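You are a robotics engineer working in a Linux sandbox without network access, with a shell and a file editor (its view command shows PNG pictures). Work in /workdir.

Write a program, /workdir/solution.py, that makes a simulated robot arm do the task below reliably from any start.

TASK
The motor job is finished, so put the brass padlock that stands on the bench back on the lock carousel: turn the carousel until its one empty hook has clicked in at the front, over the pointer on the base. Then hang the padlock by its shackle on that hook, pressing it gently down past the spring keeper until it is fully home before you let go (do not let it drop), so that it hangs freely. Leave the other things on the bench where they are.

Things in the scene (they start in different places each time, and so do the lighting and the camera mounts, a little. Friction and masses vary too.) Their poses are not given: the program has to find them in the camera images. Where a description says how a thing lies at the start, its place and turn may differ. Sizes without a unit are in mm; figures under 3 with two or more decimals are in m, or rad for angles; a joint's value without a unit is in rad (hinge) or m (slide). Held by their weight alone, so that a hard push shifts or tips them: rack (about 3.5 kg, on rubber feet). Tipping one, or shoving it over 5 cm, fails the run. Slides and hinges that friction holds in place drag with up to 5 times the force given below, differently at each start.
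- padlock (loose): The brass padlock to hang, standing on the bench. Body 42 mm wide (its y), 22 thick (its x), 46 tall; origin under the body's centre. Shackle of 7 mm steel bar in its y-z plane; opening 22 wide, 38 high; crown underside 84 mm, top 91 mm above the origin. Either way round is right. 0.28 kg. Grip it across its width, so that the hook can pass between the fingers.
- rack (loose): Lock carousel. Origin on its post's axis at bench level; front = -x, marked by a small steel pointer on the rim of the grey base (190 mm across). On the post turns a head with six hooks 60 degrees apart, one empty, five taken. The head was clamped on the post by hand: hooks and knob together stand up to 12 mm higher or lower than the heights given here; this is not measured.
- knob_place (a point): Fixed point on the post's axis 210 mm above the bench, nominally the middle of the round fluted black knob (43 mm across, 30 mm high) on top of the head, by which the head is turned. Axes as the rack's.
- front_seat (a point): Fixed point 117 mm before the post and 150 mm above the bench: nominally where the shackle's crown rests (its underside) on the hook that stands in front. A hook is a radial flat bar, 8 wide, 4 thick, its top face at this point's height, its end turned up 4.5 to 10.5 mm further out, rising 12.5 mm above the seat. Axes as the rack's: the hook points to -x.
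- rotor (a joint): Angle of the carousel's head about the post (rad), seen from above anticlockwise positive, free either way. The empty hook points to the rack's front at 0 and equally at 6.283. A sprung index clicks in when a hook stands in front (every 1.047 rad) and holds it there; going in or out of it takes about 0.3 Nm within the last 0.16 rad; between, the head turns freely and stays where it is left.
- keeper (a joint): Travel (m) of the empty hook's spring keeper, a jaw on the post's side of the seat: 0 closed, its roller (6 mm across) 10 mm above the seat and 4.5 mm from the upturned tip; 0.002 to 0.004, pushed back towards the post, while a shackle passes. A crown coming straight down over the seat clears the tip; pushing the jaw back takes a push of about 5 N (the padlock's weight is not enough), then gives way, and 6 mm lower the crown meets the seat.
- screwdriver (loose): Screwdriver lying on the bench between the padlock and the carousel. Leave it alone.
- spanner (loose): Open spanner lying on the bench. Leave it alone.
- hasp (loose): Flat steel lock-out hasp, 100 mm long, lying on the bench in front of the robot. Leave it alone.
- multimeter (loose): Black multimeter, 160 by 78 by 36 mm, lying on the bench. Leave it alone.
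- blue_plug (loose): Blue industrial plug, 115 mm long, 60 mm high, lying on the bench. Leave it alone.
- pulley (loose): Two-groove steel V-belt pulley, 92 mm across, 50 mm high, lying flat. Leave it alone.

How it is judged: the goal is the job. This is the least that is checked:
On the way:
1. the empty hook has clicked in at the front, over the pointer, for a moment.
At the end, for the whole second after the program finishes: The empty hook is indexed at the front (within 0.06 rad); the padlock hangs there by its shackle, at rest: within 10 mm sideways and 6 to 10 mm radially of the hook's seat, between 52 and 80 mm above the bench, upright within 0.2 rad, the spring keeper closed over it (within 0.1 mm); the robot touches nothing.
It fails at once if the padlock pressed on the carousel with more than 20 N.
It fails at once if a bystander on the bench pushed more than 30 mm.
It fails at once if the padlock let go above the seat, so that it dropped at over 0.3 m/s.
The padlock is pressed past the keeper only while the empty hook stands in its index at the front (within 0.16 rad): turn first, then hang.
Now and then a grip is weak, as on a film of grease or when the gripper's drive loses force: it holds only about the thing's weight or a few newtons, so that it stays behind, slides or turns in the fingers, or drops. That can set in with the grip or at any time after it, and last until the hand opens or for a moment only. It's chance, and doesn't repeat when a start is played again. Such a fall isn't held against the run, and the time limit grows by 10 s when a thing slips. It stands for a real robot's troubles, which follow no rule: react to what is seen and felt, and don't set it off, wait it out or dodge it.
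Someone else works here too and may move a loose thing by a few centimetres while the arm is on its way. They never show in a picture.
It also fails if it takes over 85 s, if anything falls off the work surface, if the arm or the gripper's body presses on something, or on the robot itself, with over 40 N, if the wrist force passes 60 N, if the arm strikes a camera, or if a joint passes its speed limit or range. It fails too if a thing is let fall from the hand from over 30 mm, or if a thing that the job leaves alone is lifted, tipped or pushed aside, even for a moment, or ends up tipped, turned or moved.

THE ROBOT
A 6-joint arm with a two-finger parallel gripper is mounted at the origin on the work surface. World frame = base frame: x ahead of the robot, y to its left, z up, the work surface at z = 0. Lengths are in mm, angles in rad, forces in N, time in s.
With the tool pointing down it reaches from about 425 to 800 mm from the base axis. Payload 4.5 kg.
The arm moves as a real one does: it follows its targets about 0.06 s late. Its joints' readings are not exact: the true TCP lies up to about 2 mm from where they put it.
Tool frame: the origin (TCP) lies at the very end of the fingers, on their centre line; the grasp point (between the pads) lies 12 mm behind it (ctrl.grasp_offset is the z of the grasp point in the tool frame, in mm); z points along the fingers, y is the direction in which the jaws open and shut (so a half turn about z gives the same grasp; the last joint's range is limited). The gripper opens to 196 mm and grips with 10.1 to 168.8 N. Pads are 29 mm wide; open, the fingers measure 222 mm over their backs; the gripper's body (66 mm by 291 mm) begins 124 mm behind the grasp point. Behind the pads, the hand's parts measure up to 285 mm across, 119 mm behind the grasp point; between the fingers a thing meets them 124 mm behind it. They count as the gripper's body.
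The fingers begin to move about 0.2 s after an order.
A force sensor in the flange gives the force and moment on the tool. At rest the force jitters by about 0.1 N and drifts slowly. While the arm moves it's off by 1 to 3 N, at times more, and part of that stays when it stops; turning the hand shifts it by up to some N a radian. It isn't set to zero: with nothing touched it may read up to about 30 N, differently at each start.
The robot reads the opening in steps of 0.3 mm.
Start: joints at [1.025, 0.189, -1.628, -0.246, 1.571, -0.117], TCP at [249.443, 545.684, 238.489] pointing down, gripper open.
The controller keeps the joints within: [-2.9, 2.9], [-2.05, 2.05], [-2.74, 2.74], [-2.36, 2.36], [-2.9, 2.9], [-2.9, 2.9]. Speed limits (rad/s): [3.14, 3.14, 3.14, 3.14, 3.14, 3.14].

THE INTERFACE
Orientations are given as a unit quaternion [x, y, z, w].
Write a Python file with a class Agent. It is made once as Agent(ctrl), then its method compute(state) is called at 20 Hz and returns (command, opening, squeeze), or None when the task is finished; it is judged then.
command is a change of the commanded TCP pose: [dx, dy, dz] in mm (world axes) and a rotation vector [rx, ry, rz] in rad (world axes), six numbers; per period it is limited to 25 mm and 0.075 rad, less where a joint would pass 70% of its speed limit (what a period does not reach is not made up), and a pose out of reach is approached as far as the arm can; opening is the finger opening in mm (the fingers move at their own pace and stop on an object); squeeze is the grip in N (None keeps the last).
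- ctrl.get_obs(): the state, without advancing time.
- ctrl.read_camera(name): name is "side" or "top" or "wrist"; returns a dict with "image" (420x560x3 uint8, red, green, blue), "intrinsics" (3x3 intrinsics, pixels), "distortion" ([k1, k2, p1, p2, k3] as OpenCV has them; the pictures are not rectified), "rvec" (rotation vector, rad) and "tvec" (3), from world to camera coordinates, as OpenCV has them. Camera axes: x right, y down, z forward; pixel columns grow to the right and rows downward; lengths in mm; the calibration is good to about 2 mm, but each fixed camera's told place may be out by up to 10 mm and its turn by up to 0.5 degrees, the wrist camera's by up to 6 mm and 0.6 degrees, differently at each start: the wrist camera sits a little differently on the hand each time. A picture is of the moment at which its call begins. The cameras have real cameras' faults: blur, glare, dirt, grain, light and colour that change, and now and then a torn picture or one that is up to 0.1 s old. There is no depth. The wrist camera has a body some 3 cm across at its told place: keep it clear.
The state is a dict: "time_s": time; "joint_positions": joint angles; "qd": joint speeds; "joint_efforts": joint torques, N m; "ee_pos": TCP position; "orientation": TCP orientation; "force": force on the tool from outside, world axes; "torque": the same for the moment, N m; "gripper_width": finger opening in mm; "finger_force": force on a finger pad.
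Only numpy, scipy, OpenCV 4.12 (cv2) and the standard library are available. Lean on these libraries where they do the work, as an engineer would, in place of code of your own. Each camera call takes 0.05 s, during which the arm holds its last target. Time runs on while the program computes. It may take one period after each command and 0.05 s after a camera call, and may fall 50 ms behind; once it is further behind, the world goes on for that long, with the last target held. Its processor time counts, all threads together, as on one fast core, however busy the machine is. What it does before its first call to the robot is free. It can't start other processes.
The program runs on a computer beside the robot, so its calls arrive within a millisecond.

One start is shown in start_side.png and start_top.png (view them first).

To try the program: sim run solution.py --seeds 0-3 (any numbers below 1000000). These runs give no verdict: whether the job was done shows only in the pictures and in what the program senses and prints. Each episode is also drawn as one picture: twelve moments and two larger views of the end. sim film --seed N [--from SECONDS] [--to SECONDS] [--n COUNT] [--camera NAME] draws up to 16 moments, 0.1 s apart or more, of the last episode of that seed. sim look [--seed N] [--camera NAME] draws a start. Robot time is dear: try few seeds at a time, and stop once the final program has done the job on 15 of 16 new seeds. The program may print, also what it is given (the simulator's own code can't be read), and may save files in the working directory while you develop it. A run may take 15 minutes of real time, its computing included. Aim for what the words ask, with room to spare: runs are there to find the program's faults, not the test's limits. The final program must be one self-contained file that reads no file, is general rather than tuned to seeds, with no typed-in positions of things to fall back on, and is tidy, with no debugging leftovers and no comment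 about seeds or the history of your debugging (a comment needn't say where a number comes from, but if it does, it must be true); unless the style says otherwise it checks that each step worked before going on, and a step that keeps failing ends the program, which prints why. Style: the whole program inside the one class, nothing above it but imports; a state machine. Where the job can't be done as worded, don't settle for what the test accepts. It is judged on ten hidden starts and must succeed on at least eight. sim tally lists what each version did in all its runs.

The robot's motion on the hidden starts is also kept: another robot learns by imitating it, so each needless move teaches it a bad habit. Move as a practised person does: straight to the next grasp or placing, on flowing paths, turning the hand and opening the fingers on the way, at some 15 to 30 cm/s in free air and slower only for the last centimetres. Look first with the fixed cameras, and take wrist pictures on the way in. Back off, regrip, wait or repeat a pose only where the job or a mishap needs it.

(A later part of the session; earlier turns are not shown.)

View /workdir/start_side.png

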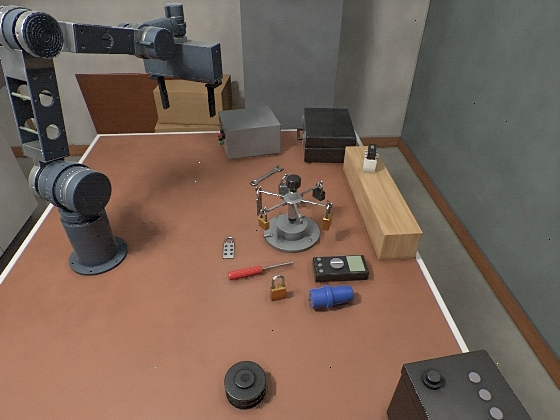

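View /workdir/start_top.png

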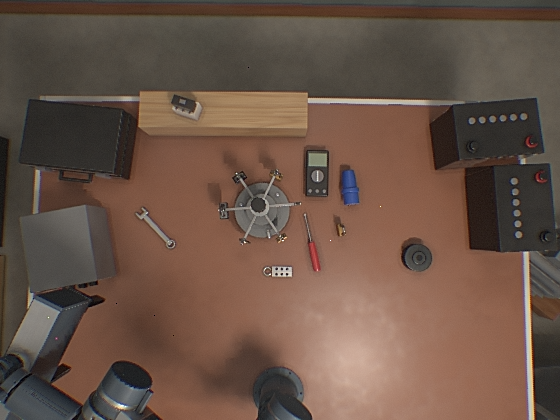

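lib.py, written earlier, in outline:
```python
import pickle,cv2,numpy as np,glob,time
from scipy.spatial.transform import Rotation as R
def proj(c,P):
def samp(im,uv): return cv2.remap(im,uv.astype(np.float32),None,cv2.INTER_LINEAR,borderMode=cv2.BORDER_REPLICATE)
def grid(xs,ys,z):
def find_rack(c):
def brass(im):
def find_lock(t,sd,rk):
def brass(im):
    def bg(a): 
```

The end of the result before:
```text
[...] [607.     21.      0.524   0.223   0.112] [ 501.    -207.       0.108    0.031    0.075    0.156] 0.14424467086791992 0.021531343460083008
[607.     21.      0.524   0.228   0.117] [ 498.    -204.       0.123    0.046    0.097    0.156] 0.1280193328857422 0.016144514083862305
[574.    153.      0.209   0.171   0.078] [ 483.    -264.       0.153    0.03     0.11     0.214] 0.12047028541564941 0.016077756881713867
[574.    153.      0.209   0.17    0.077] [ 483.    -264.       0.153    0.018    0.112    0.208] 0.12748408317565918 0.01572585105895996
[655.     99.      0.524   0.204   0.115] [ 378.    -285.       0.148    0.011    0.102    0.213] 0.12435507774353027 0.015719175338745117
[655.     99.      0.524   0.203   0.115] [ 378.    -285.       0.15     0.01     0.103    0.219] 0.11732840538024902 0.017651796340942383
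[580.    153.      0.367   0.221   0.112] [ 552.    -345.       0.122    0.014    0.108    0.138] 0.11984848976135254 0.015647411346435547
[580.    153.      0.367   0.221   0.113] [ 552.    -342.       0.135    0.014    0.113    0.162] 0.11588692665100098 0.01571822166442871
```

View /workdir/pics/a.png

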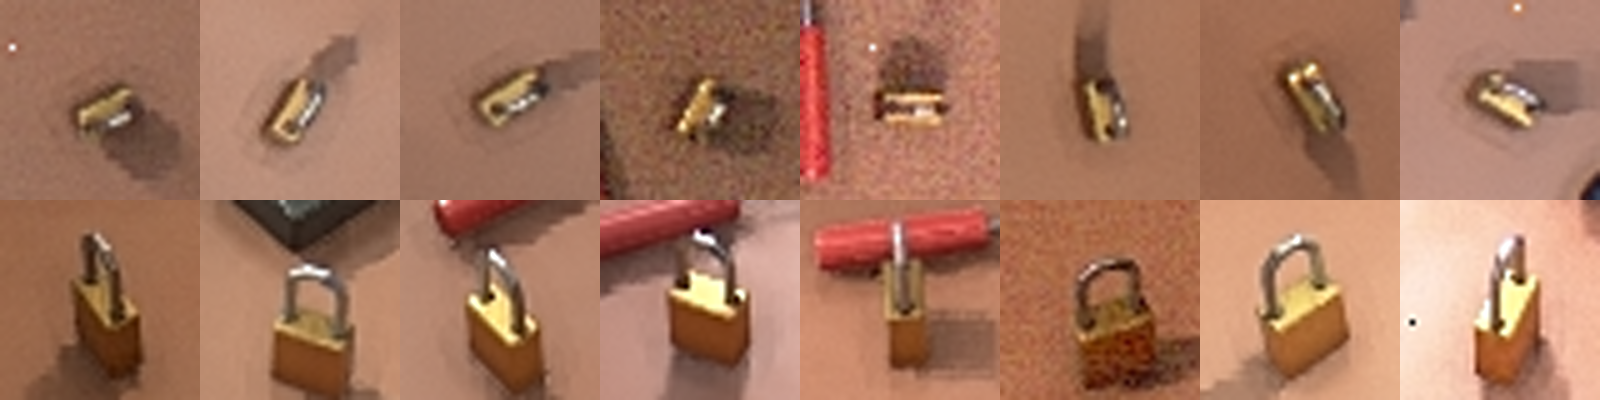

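```bash
cd /workdir; cat > fly.py <<'E'
import sys,os,pickle
exec(open('/workdir/lib.py').read())
class Agent:
    def __init__(s, ctrl):
        s.c=ctrl; s.g=None; s.log=[]; s.pics=[]
    def compute(s, st):
        s.st=st; s.log.append((st,getattr(s,'p',None),getattr(s,'yaw',None)))
        if s.g is None: s.g=s.run()
        r=next(s.g,None)
        if r is None: pickle.dump(dict(log=s.log,pics=s.pics,rk=s.rk,lk=s.lk),open('/workdir/data/fly_%d_%d.pkl'%(s.rk[0],s.rk[1]),'wb'))
        return r
    def shot(s,n='wrist'):
        st=s.c.get_obs(); c=s.c.read_camera(n); c['st']=st; c['name']=n; s.pics.append(c); return c
    def go(s,p,yaw,w,every=0):
        p=np.array(p,float); d=p-s.p; dy=yaw-s.yaw; n=int(max(np.linalg.norm(d)/9,abs(dy)/.045,8))
        f=lambda u:u*u*(3-2*u)
        for i in range(n):
            k=f((i+1)/n)-f(i/n); s.p=s.p+d*k; s.yaw+=dy*k
            if every and i%every==every-1: s.shot()
            yield np.r_[d*k,0,0,dy*k],w,40
        for i in range(4): yield np.zeros(6),w,40
        s.shot()
    def run(s):
        s.p=s.st['ee_pos'].copy(); x=R.from_quat(s.st['orientation']).as_matrix()[:,0]; s.yaw=np.arctan2(x[1],x[0])
        t=s.shot('top'); sd=s.shot('side'); s.shot(); s.rk=rk=find_rack(t); s.lk=lk=find_lock(t,sd,rk)
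        yield from s.go([rk[0]-70,rk[1]+60,300],0.3,80,6)
        yield from s.go([rk[0]-40,rk[1],260],0,80)
        yield from s.go([rk[0]-150,rk[1],250],0,80)
        yield from s.go([rk[0]-200,rk[1],150],0,80)
        yield from s.go([lk[0]-20,lk[1],200],0,80,6)
        yield from s.go([lk[0]-20,lk[1],110],0,80)
E
sim run fly.py --seeds 0-1; ls data pics
```

```text
seed 0: ran (10.56 s, 0.06 s of it while the program computed)
  peaks (forces smoothed over 0.04 s; joint_speed as a share of its limit): {'wrist_N': 6.84, 'joint_speed': 0.29}
seed 1: ran (11.02 s, 0.12 s of it while the program computed)
  peaks (forces smoothed over 0.04 s; joint_speed as a share of its limit): {'wrist_N': 6.71, 'joint_speed': 0.29}
seed 0 drawn, picture: /workdir/pics/film_10_0.png
seed 1 drawn, picture: /workdir/pics/film_10_1.png
2 run
data:
cap00.pkl
cap01.pkl
cap02.pkl
cap03.pkl
cap04.pkl
cap05.pkl
cap06.pkl
cap07.pkl
fly_493_246.pkl
fly_607_168.pkl

pics:
a.png
all_side.png
all_top.png
all_wrist.png
film_10_0.png
film_10_1.png
z_side.png
z_top.png
```

```bash
cd /workdir; cat > v3.py <<'E'
from lib import *
import sys
for k,f in enumerate(sorted(glob.glob('data/fly*'))):
    d=pickle.load(open(f,'rb')); ims=[]
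    for c in d['pics'][3:]:
        im=c['image'][:320,:,::-1].copy(); cv2.putText(im,'%d '%(len(ims)+3)+str(c['st']['ee_pos'].round())+' %.2f'%np.abs(c['st']['qd']).max(),(5,312),0,.5,(255,255,255)); ims.append(im)
    print(len(ims))
    while len(ims)%3: ims.append(ims[0]*0)
    cv2.imwrite(f'pics/f{k}.png',np.vstack([np.hstack(ims[i:i+3]) for i in range(0,len(ims),3)]))
    if k==0:
      for st,p,y in d['log']: print('%.2f'%st['time_s'],st['ee_pos'],None if p is None else (p-st['ee_pos']).round(1),st['force'].round(1),st['torque'],st['gripper_width'])
E
python3 v3.py
```

View /workdir/pics/f0.png

View /workdir/pics/f1.png

```text
21
0.00 [249.224 545.32  237.953] None [ 2.9  5.4 -9. ] [ 0.128 -0.167 -0.057] 196.55199999999996
0.26 [249.244 545.306 238.085] [ 0.4 -0.6  0. ] [ 2.4  6.1 -9.5] [ 0.182 -0.112 -0.055] 196.55199999999996
0.31 [249.759 544.839 238.538] [ 1.3 -2.   0.1] [ 1.8  6.3 -9.1] [ 0.226 -0.056 -0.035] 196.55199999999996
0.36 [251.12  543.162 239.177] [ 2.2 -3.4  0.2] [ 1.7  7.2 -8.8] [ 0.268 -0.071 -0.046] 196.55199999999996
0.41 [253.313 540.137 239.973] [ 3.  -4.5  0.5] [ 1.5  6.4 -9. ] [ 0.242 -0.073 -0.039] 196.55199999999996
0.46 [256.335 535.959 241.027] [ 3.6 -5.5  0.8] [ 2.2  6.4 -9.3] [ 0.219 -0.063 -0.044] 191.81199999999998
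0.56 [261.177 529.744 242.974] [ 3.2 -5.3  0.4] [  0.3   9.6 -10. ] [ 0.521  0.087 -0.01 ] 172.536
0.61 [264.608 524.587 243.93 ] [ 4.8 -7.   1.2] [ 1.6  7.2 -9.7] [ 0.288 -0.049 -0.058] 161.47599999999997
0.66 [269.489 517.766 245.575] [ 5.4 -7.8  1.5] [ 2.6  6.8 -9.3] [ 0.215 -0.115 -0.064] 150.732
0.71 [275.139 510.119 247.654] [ 5.8 -8.5  1.6] [ 2.2  5.6 -8.9] [ 0.189 -0.135 -0.061] 139.672
0.76 [281.278 501.802 249.923] [ 6.1 -9.1  1.7] [ 2.   4.7 -8.3] [ 0.156 -0.15  -0.069] 128.296
0.81 [287.803 492.884 252.294] [ 6.5 -9.6  1.7] [ 3.1  5.2 -9.4] [ 0.157 -0.177 -0.075] 117.23599999999999
0.91 [296.491 481.46  255.674] [ 5.  -8.1  0.9] [  1.2  10.  -10.5] [ 0.718  0.192 -0.021] 95.11599999999999
0.96 [301.717 473.467 257.167] [  7.2 -10.3   2.1] [  2.8   5.9 -10.4] [ 0.281 -0.071 -0.06 ] 85.636
1.01 [308.853 463.517 259.624] [  7.7 -10.9   2.4] [  5.8   5.7 -10.1] [ 0.145 -0.187 -0.063] 81.844
1.06 [316.555 453.088 262.49 ] [  7.7 -11.2   2.3] [ 5.5  5.6 -9.2] [ 0.11  -0.236 -0.064] 80.58
1.11 [324.409 442.398 265.392] [  7.8 -11.3   2.2] [ 6.4  5.  -9.4] [ 0.091 -0.247 -0.065] 80.264
1.16 [332.311 431.561 268.25 ] [  7.7 -11.3   2.1] [ 6.9  4.3 -9.1] [ 0.07  -0.245 -0.074] 79.948
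1.26 [342.357 418.173 272.031] [ 5.6 -8.8  1.2] [ 2.7  9.7 -9.8] [ 0.709  0.176 -0.033] 79.948
1.31 [348.065 409.609 273.729] [  7.6 -10.9   2.2] [  4.2   5.7 -10.6] [ 0.203 -0.135 -0.061] 79.948
1.36 [355.522 399.236 276.315] [  7.8 -11.1   2.4] [ 7.4  5.6 -9.7] [ 0.068 -0.281 -0.076] 79.948
1.41 [363.037 388.595 278.774] [  7.7 -10.7   2.6] [ 7.8  4.2 -9.8] [ 0.006 -0.305 -0.079] 79.948
1.46 [370.377 378.177 281.177] [  7.6 -10.1   2.7] [  8.4   2.2 -10.1] [-0.035 -0.328 -0.084] 79.948
1.51 [377.537 368.237 283.671] [ 7.3 -9.6  2.7] [ 9.5  2.8 -9.6] [-0.04  -0.337 -0.084] 79.948
1.61 [386.234 356.573 286.918] [ 5.  -6.9  1.8] [ 5.6  8.  -9.5] [ 0.517  0.044 -0.047] 79.948
1.66 [390.916 349.724 288.384] [ 6.4 -8.3  2.4] [ 8.5  3.2 -9.4] [ 0.086 -0.236 -0.086] 79.948
1.71 [396.725 341.758 290.47 ] [ 6.1 -8.   2.3] [ 9.7  1.9 -9.4] [-0.067 -0.341 -0.089] 79.948
1.76 [402.356 334.177 292.581] [ 5.5 -7.3  2. ] [ 9.5  1.6 -9.9] [-0.084 -0.386 -0.095] 79.948
1.81 [407.428 327.272 294.442] [ 4.8 -6.5  1.7] [ 9.6  1.1 -9.5] [-0.132 -0.396 -0.101] 79.948
1.86 [411.864 321.189 296.041] [ 4.1 -5.5  1.4] [10.6 -0.4 -9.3] [-0.135 -0.403 -0.102] 79.948
1.96 [416.714 314.801 297.901] [ 2.2 -3.2  0.7] [ 8.8  2.7 -9.7] [ 0.172 -0.189 -0.082] 79.948
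2.01 [418.821 311.792 298.598] [ 2.3 -3.3  0.7] [ 9.9  0.7 -9.4] [-0.073 -0.321 -0.095] 79.948
2.06 [420.977 308.97  299.443] [ 1.6 -2.3  0.4] [10.4  0.2 -9.1] [-0.154 -0.396 -0.098] 79.948
2.11 [422.456 307.14  300.085] [ 0.5 -1.1 -0.1] [10.3 -0.1 -9. ] [-0.186 -0.421 -0.102] 79.948
2.16 [423.092 306.379 300.377] [-0.1 -0.4 -0.4] [ 9.9  0.4 -9.4] [-0.137 -0.394 -0.091] 79.948
2.21 [423.176 306.257 300.414] [-0.2 -0.3 -0.4] [ 9.5  1.  -9.5] [-0.079 -0.354 -0.092] 79.948
2.26 [423.162 306.254 300.406] [-0.2 -0.3 -0.4] [ 9.7  1.  -9.7] [-0.051 -0.329 -0.088] 79.948
2.31 [423.16  306.253 300.404] [-0.2 -0.3 -0.4] [ 9.6  1.  -9.7] [-0.06  -0.329 -0.09 ] 79.948
2.41 [423.379 305.891 300.349] [ 0.9 -2.5 -2.1] [ 8.8  2.7 -8.5] [ 0.137 -0.189 -0.076] 79.948
2.46 [424.949 303.406 299.03 ] [ 2.7 -6.8 -5.3] [ 7.9  4.5 -6.7] [ 0.344 -0.119 -0.056] 79.948
2.51 [428.381 297.203 295.079] [  4.1 -10.2  -7.7] [ 7.8  2.4 -7.3] [ 0.233 -0.196 -0.07 ] 79.948
2.56 [432.993 287.971 288.821] [  5.  -12.   -8.8] [ 9.4  1.6 -6.9] [ 0.088 -0.251 -0.094] 79.948
2.61 [438.223 277.152 281.366] [  5.3 -12.2  -8.7] [10.2 -0.7 -9.2] [-0.075 -0.328 -0.092] 79.948
2.66 [443.418 266.203 273.874] [  4.9 -10.8  -7.6] [ 11.5  -1.9 -10.5] [-0.228 -0.408 -0.111] 79.948
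2.71 [447.944 256.504 267.673] [ 3.8 -7.9 -6. ] [ 11.6  -3.2 -11.6] [-0.406 -0.467 -0.132] 79.948
2.76 [451.204 249.577 263.344] [ 1.8 -3.6 -3.3] [ 13.5  -4.6 -12.3] [-0.579 -0.561 -0.142] 79.948
2.81 [452.679 246.455 261.312] [ 0.3 -0.5 -1.3] [ 12.3  -4.8 -11.2] [-0.466 -0.474 -0.134] 79.948
2.86 [453.14  245.968 261.144] [-0.1  0.  -1.1] [11.  -2.9 -9.2] [-0.229 -0.365 -0.117] 79.948
2.91 [453.324 246.046 261.293] [-0.3 -0.  -1.3] [11.  -2.4 -9. ] [-0.152 -0.342 -0.107] 79.948
2.96 [453.365 246.062 261.307] [-0.4 -0.1 -1.3] [11.1 -2.  -8.8] [-0.164 -0.356 -0.104] 79.948
3.06 [453.158 246.136 261.027] [-2.3 -0.1 -1.2] [13.3 -2.  -8.4] [-0.14  -0.582 -0.108] 79.948
3.11 [450.767 246.131 260.251] [-5.9 -0.1 -1. ] [15.3 -1.5 -9. ] [-0.169 -0.74  -0.117] 79.948
3.16 [444.859 246.095 259.301] [-9.  -0.1 -0.9] [13.9 -2.5 -9.7] [-0.179 -0.679 -0.106] 79.948
3.21 [435.95  246.104 258.353] [-11.5  -0.1  -0.9] [13.2 -3.  -9.1] [-0.172 -0.614 -0.109] 79.948
3.26 [424.796 246.159 257.378] [-13.2  -0.2  -1.1] [13.4 -2.  -8.9] [-0.174 -0.517 -0.104] 79.948
3.31 [412.327 246.32  256.499] [-14.3  -0.3  -1.5] [13.2 -3.3 -9.3] [-0.169 -0.464 -0.11 ] 79.948
3.36 [398.961 246.435 255.515] [-14.6  -0.4  -1.8] [11.4 -3.5 -9.3] [-0.182 -0.376 -0.107] 79.948
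3.41 [385.395 246.512 254.358] [-13.9  -0.5  -1.8] [ 9.7 -2.7 -8.7] [-0.162 -0.283 -0.11 ] 79.948
3.46 [372.568 246.556 253.229] [-12.4  -0.6  -1.7] [10.1 -1.8 -8.7] [-0.15  -0.211 -0.109] 79.948
3.51 [361.282 246.588 252.238] [-10.1  -0.6  -1.5] [ 10.1  -1.8 -10.1] [-0.163 -0.137 -0.11 ] 79.948
3.56 [352.283 246.618 251.443] [-7.1 -0.6 -1.2] [ 9.1 -3.3 -9.8] [-0.172 -0.058 -0.105] 79.948
3.61 [346.341 246.646 250.942] [-3.3 -0.6 -0.9] [  7.8  -2.1 -10.7] [-0.173  0.005 -0.11 ] 79.948
3.66 [343.797 246.648 250.751] [-0.8 -0.6 -0.8] [ 8.9 -2.6 -9.8] [-0.18  -0.106 -0.112] 79.948
3.71 [343.425 246.662 250.748] [-0.4 -0.7 -0.7] [10.9 -2.3 -9.4] [-0.167 -0.314 -0.103] 79.948
3.76 [343.431 246.662 250.756] [-0.4 -0.7 -0.8] [11.3 -2.4 -9.2] [-0.177 -0.364 -0.115] 79.948
3.81 [343.405 246.651 250.733] [-0.4 -0.7 -0.7] [11.2 -2.4 -9.6] [-0.176 -0.367 -0.103] 79.948
3.91 [343.153 246.538 250.285] [-1.1 -0.5 -2.3] [12.5 -2.2 -7.8] [-0.175 -0.461 -0.106] 79.948
3.96 [342.136 246.472 248.023] [-2.8 -0.5 -5.4] [12.5 -2.  -6.1] [-0.168 -0.507 -0.114] 79.948
4.01 [339.736 246.528 242.918] [-4.5 -0.5 -8.5] [12.7 -1.4 -5.9] [-0.16  -0.511 -0.107] 79.948
4.06 [335.762 246.517 234.865] [ -5.7  -0.5 -10.8] [12.5 -2.5 -5.4] [-0.153 -0.47  -0.107] 79.948
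4.11 [330.578 246.459 224.544] [ -6.4  -0.5 -12.2] [12.6 -2.6 -6.7] [-0.174 -0.442 -0.108] 79.948
4.16 [324.637 246.382 212.771] [ -6.6  -0.4 -12.8] [11.9 -4.3 -8.4] [-0.166 -0.397 -0.116] 79.948
4.21 [318.324 246.299 200.293] [ -6.5  -0.3 -12.7] [12.4 -2.7 -8.2] [-0.175 -0.373 -0.12 ] 79.948
4.26 [311.99  246.204 187.816] [ -6.   -0.2 -11.9] [11.4 -3.4 -8.6] [-0.191 -0.331 -0.109] 79.948
4.31 [305.971 246.082 176.158] [ -5.2  -0.1 -10.5] [ 10.5  -2.5 -11. ] [-0.194 -0.267 -0.122] 79.948
4.36 [300.765 246.027 166.141] [-4.1 -0.  -8.7] [ 10.   -2.5 -11.3] [-0.195 -0.238 -0.101] 79.948
4.41 [296.561 245.947 158.022] [-2.6  0.1 -6.1] [  9.3  -1.5 -11.2] [-0.178 -0.214 -0.107] 79.948
4.46 [293.678 245.825 152.531] [-0.7  0.2 -2.5] [ 10.2  -2.2 -12.4] [-0.188 -0.181 -0.113] 79.948
4.51 [292.502 245.829 150.223] [ 0.5  0.2 -0.2] [ 10.1  -2.6 -11.4] [-0.175 -0.23  -0.109] 79.948
4.56 [292.706 246.08  150.237] [ 0.3 -0.1 -0.2] [11.9 -1.6 -8.4] [-0.121 -0.408 -0.104] 79.948
4.61 [292.914 246.201 150.405] [ 0.1 -0.2 -0.4] [11.1 -2.1 -8.5] [-0.146 -0.373 -0.107] 79.948
4.66 [292.929 246.21  150.419] [ 0.1 -0.2 -0.4] [11.  -2.4 -8.8] [-0.17  -0.346 -0.104] 79.948
4.76 [293.011 246.258 150.473] [ 0.1 -0.7 -0.4] [11.1 -2.3 -8.8] [-0.157 -0.351 -0.108] 79.948
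4.81 [293.22  246.012 150.479] [ 0.4 -1.7 -0.3] [10.4 -1.9 -9. ] [-0.089 -0.303 -0.116] 79.948
4.86 [293.976 245.075 150.754] [ 0.3 -2.7 -0.4] [10.9 -1.8 -9.4] [-0.084 -0.322 -0.109] 79.948
4.91 [294.959 243.233 151.202] [ 0.3 -3.7 -0.6] [11.4 -1.5 -9. ] [-0.067 -0.346 -0.106] 79.948
4.96 [295.95  240.424 151.484] [ 0.6 -4.4 -0.5] [10.7 -1.3 -9.1] [-0.083 -0.317 -0.108] 79.948
5.06 [297.425 235.757 151.778] [ 0.6 -3.9 -0.4] [10.3 -0.3 -9.8] [ 0.088 -0.271 -0.111] 79.948
5.11 [298.632 232.087 152.054] [ 1.1 -5.1 -0.2] [ 9.8 -1.1 -9.7] [-0.04  -0.298 -0.105] 79.948
5.16 [300.251 227.221 152.458] [ 1.5 -5.8 -0.1] [  9.5  -2.1 -10.4] [-0.087 -0.308 -0.108] 79.948
5.21 [302.186 221.621 152.977] [ 1.7 -6.4 -0. ] [10.9 -2.3 -9.7] [-0.094 -0.319 -0.106] 79.948
5.26 [304.383 215.436 153.586] [ 1.9 -6.9  0. ] [11.  -2.3 -8.9] [-0.105 -0.331 -0.107] 79.948
5.31 [306.795 208.673 154.254] [ 2.1 -7.5  0. ] [ 11.4  -2.2 -10.2] [-0.094 -0.344 -0.104] 79.948
5.41 [309.969 199.851 155.172] [ 1.7 -6.5 -0.1] [  9.2   2.7 -10. ] [ 0.314 -0.197 -0.122] 79.948
5.46 [312.159 193.47  155.705] [ 2.5 -8.5  0.1] [ 9.8 -0.9 -9.1] [ 0.008 -0.296 -0.09 ] 79.948
5.51 [314.984 185.367 156.443] [ 2.8 -9.2  0.2] [10.3 -2.1 -9. ] [-0.092 -0.319 -0.104] 79.948
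5.56 [318.117 176.559 157.299] [ 2.9 -9.7  0.3] [11.  -1.4 -8.3] [-0.099 -0.329 -0.098] 79.948
5.61 [321.437 167.257 158.216] [  3.1 -10.2   0.3] [11.  -1.  -8.7] [-0.099 -0.34  -0.101] 79.948
5.66 [324.781 157.49  159.014] [  3.3 -10.5   0.5] [11.5 -1.3 -8.5] [-0.112 -0.367 -0.11 ] 79.948
5.76 [328.691 144.973 159.668] [ 3.1 -8.5  0.8] [ 9.2  3.  -9.6] [ 0.471 -0.131 -0.118] 79.948
5.81 [331.522 136.58  160.282] [  4.1 -11.    1.2] [10.8 -0.3 -9.3] [ 0.038 -0.284 -0.099] 79.948
5.86 [335.242 126.144 161.279] [  4.4 -11.7   1.3] [10.9 -1.9 -9.2] [-0.077 -0.341 -0.11 ] 79.948
5.91 [339.246 115.055 162.401] [  4.4 -12.1   1.3] [11.3 -2.2 -8.8] [-0.115 -0.343 -0.1  ] 79.948
5.96 [343.342 103.611 163.544] [  4.5 -12.3   1.3] [12.  -1.5 -9.2] [-0.119 -0.382 -0.106] 79.948
6.01 [347.567  91.904 164.967] [  4.5 -12.6   1. ] [11.  -0.9 -8.5] [-0.129 -0.329 -0.105] 79.948
6.11 [352.954  77.103 166.834] [ 3.4 -9.9  0.3] [ 8.9  4.5 -9.3] [ 0.558 -0.111 -0.125] 79.948
6.16 [356.209  67.503 167.558] [  4.5 -12.7   0.8] [ 9.4  0.  -9.3] [ 0.052 -0.238 -0.092] 79.948
6.21 [360.523  55.633 168.781] [  4.7 -13.3   0.7] [10.  -2.1 -8.8] [-0.1   -0.334 -0.102] 79.948
6.26 [364.988  43.197 170.052] [  4.7 -13.5   0.7] [ 9.8 -2.5 -8.6] [-0.13  -0.357 -0.099] 79.948
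6.31 [369.244  30.594 171.126] [  4.9 -13.6   0.8] [ 9.6 -2.6 -9.2] [-0.131 -0.334 -0.103] 79.948
6.36 [373.571  17.909 172.203] [  5.1 -13.7   1. ] [10.7 -2.3 -9.3] [-0.148 -0.338 -0.102] 79.948
6.46 [379.078   1.977 173.767] [  4.1 -10.6   0.6] [ 8.5  4.4 -9.9] [ 0.581 -0.089 -0.127] 79.948
6.51 [382.461  -8.003 174.441] [  5.3 -13.4   1.2] [  8.1  -0.7 -10.3] [ 0.065 -0.233 -0.102] 79.948
6.56 [387.036 -20.363 175.777] [  5.3 -13.9   1.1] [ 9.  -3.1 -9.5] [-0.102 -0.326 -0.103] 79.948
6.61 [391.739 -33.175 177.165] [  5.1 -13.8   0.9] [10.5 -2.1 -9.3] [-0.143 -0.353 -0.106] 79.948
6.66 [396.315 -45.981 178.433] [  5.  -13.7   0.9] [12.6 -1.8 -9.1] [-0.136 -0.358 -0.099] 79.948
6.71 [400.819 -58.705 179.649] [  5.  -13.6   0.8] [12.2 -1.9 -8.2] [-0.144 -0.359 -0.103] 79.948
6.81 [406.192 -74.439 181.151] [  4.1 -10.4   0.5] [ 8.9  3.6 -9.8] [ 0.562 -0.094 -0.107] 79.948
6.86 [409.485 -84.051 181.779] [  5.1 -13.1   1.1] [10.5 -0.4 -8.9] [ 0.067 -0.248 -0.097] 79.948
6.91 [413.928 -95.979 183.107] [  5.  -13.4   0.9] [10.  -1.1 -8.2] [-0.109 -0.345 -0.104] 79.948
6.96 [ 418.409 -108.18   184.442] [  4.8 -13.1   0.7] [10.5 -2.5 -8.6] [-0.166 -0.36  -0.108] 79.948
7.01 [ 422.688 -120.185  185.621] [  4.6 -12.8   0.7] [10.9 -2.5 -8.6] [-0.189 -0.359 -0.108] 79.948
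7.06 [ 426.83  -131.921  186.724] [  4.5 -12.5   0.7] [10.6 -2.3 -8.5] [-0.161 -0.344 -0.104] 79.948
7.16 [ 431.8   -146.238  188.113] [ 3.5 -9.4  0.4] [ 9.1  4.7 -8.5] [ 0.493 -0.102 -0.113] 79.948
7.21 [ 435.03  -154.902  188.903] [  4.2 -11.6   0.6] [10.  -0.1 -9.4] [ 0.017 -0.283 -0.098] 79.948
7.26 [ 438.981 -165.457  190.111] [  3.9 -11.5   0.4] [10.7 -1.2 -9.6] [-0.142 -0.346 -0.103] 79.948
7.31 [ 442.929 -176.09   191.315] [  3.6 -11.    0.2] [11.5 -2.1 -8.9] [-0.191 -0.378 -0.105] 79.948
7.36 [ 446.576 -186.31   192.331] [  3.4 -10.5   0.1] [11.5 -2.4 -8.5] [-0.194 -0.358 -0.105] 79.948
7.41 [ 450.007 -196.065  193.229] [  3.2 -10.1   0.1] [10.6 -1.7 -8.8] [-0.188 -0.37  -0.107] 79.948
7.51 [ 453.889 -207.569  194.217] [ 2.5 -7.4 -0.1] [ 9.2  3.1 -9.6] [ 0.356 -0.172 -0.126] 79.948
7.56 [ 456.246 -214.285  194.675] [ 3.1 -9.1  0.3] [10.9 -0.3 -9.9] [-0.015 -0.29  -0.098] 79.948
7.61 [ 459.258 -222.424  195.575] [ 2.9 -8.8  0.1] [11.  -2.1 -9.7] [-0.174 -0.364 -0.107] 79.948
7.66 [ 462.146 -230.364  196.425] [ 2.6 -8.1 -0. ] [10.8 -2.7 -9.1] [-0.207 -0.373 -0.111] 79.948
7.71 [ 464.755 -237.744  197.123] [ 2.4 -7.5 -0.1] [10.9 -1.8 -9.3] [-0.214 -0.368 -0.111] 79.948
7.76 [ 467.136 -244.524  197.743] [ 2.2 -6.9 -0.1] [11.  -2.1 -8.6] [-0.207 -0.377 -0.107] 79.948
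7.86 [ 469.75  -252.074  198.377] [ 1.5 -4.9 -0.2] [10.5  0.7 -8.7] [ 0.15  -0.248 -0.116] 79.948
7.91 [ 471.216 -256.248  198.674] [ 1.8 -5.6 -0. ] [10.7 -0.5 -8.8] [-0.096 -0.332 -0.109] 79.948
7.96 [ 473.021 -261.066  199.22 ] [ 1.5 -5.  -0.2] [10.8 -2.4 -9.1] [-0.207 -0.364 -0.104] 79.948
8.01 [ 474.627 -265.428  199.695] [ 1.1 -4.1 -0.3] [10.9 -3.  -9. ] [-0.233 -0.371 -0.099] 79.948
8.06 [ 475.906 -269.038  200.016] [ 0.8 -3.3 -0.4] [11.5 -2.4 -9.4] [-0.228 -0.391 -0.108] 79.948
8.11 [ 476.88  -271.859  200.226] [ 0.5 -2.5 -0.4] [11.4 -2.7 -8.8] [-0.23  -0.373 -0.113] 79.948
8.21 [ 477.708 -274.288  200.369] [ 0.1 -1.3 -0.4] [10.5 -1.4 -8.8] [-0.107 -0.332 -0.111] 79.948
8.26 [ 477.976 -275.045  200.414] [ 0.  -1.  -0.4] [11.4 -2.6 -9. ] [-0.2   -0.362 -0.106] 79.948
8.31 [ 478.163 -275.498  200.491] [-0.2 -0.5 -0.5] [10.8 -2.6 -8.8] [-0.204 -0.357 -0.106] 79.948
8.36 [ 478.211 -275.58   200.519] [-0.2 -0.4 -0.5] [10.8 -2.4 -8.8] [-0.17  -0.347 -0.101] 79.948
8.41 [ 478.207 -275.577  200.519] [-0.2 -0.4 -0.5] [10.7 -2.3 -8.8] [-0.164 -0.34  -0.102] 79.948
8.46 [ 478.201 -275.578  200.512] [-0.2 -0.4 -0.5] [10.9 -2.  -8.8] [-0.161 -0.348 -0.109] 79.948
8.56 [ 478.305 -275.653  200.338] [-0.3 -0.3 -2.9] [10.7 -2.1 -7. ] [-0.138 -0.317 -0.106] 79.948
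8.61 [ 478.81  -276.036  198.315] [-0.8  0.  -7.7] [10.9 -3.  -5.3] [-0.179 -0.351 -0.111] 79.948
8.66 [ 479.251 -276.371  192.369] [ -1.3   0.4 -11.8] [11.2 -3.9 -5.6] [-0.187 -0.364 -0.103] 79.948
8.71 [ 479.302 -276.411  182.586] [ -1.3   0.4 -14.3] [11.3 -3.4 -5. ] [-0.162 -0.366 -0.115] 79.948
8.76 [ 479.127 -276.276  170.235] [ -1.1   0.3 -15.2] [12.9 -1.8 -7.3] [-0.159 -0.359 -0.108] 79.948
8.81 [ 478.871 -276.078  156.665] [ -0.9   0.1 -15. ] [11.5 -2.1 -9.3] [-0.154 -0.344 -0.11 ] 79.948
8.86 [ 478.585 -275.865  143.073] [ -0.6  -0.1 -13.6] [ 10.4  -2.3 -11. ] [-0.148 -0.341 -0.104] 79.948
8.91 [ 478.27  -275.628  130.548] [ -0.3  -0.4 -11.2] [ 10.9  -3.  -10.5] [-0.155 -0.341 -0.113] 79.948
8.96 [ 477.934 -275.375  120.172] [ 0.1 -0.6 -7.7] [ 10.5  -3.2 -11.9] [-0.155 -0.33  -0.1  ] 79.948
9.01 [ 477.589 -275.114  113.017] [ 0.4 -0.9 -3. ] [ 10.8  -2.2 -12.3] [-0.148 -0.33  -0.107] 79.948
9.06 [ 477.445 -275.     109.856] [ 0.6 -1.   0.1] [ 10.1  -2.3 -12.4] [-0.148 -0.321 -0.106] 79.948
9.11 [ 477.794 -275.265  109.779] [ 0.2 -0.7  0.2] [10.6 -2.7 -8.7] [-0.194 -0.354 -0.105] 79.948
9.16 [ 478.04  -275.452  109.994] [-0.  -0.5  0. ] [11.2 -2.3 -8.5] [-0.185 -0.38  -0.104] 79.948
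9.21 [ 478.061 -275.472  110.013] [-0.1 -0.5 -0. ] [10.8 -2.6 -8.9] [-0.179 -0.37  -0.114] 79.948
22
```

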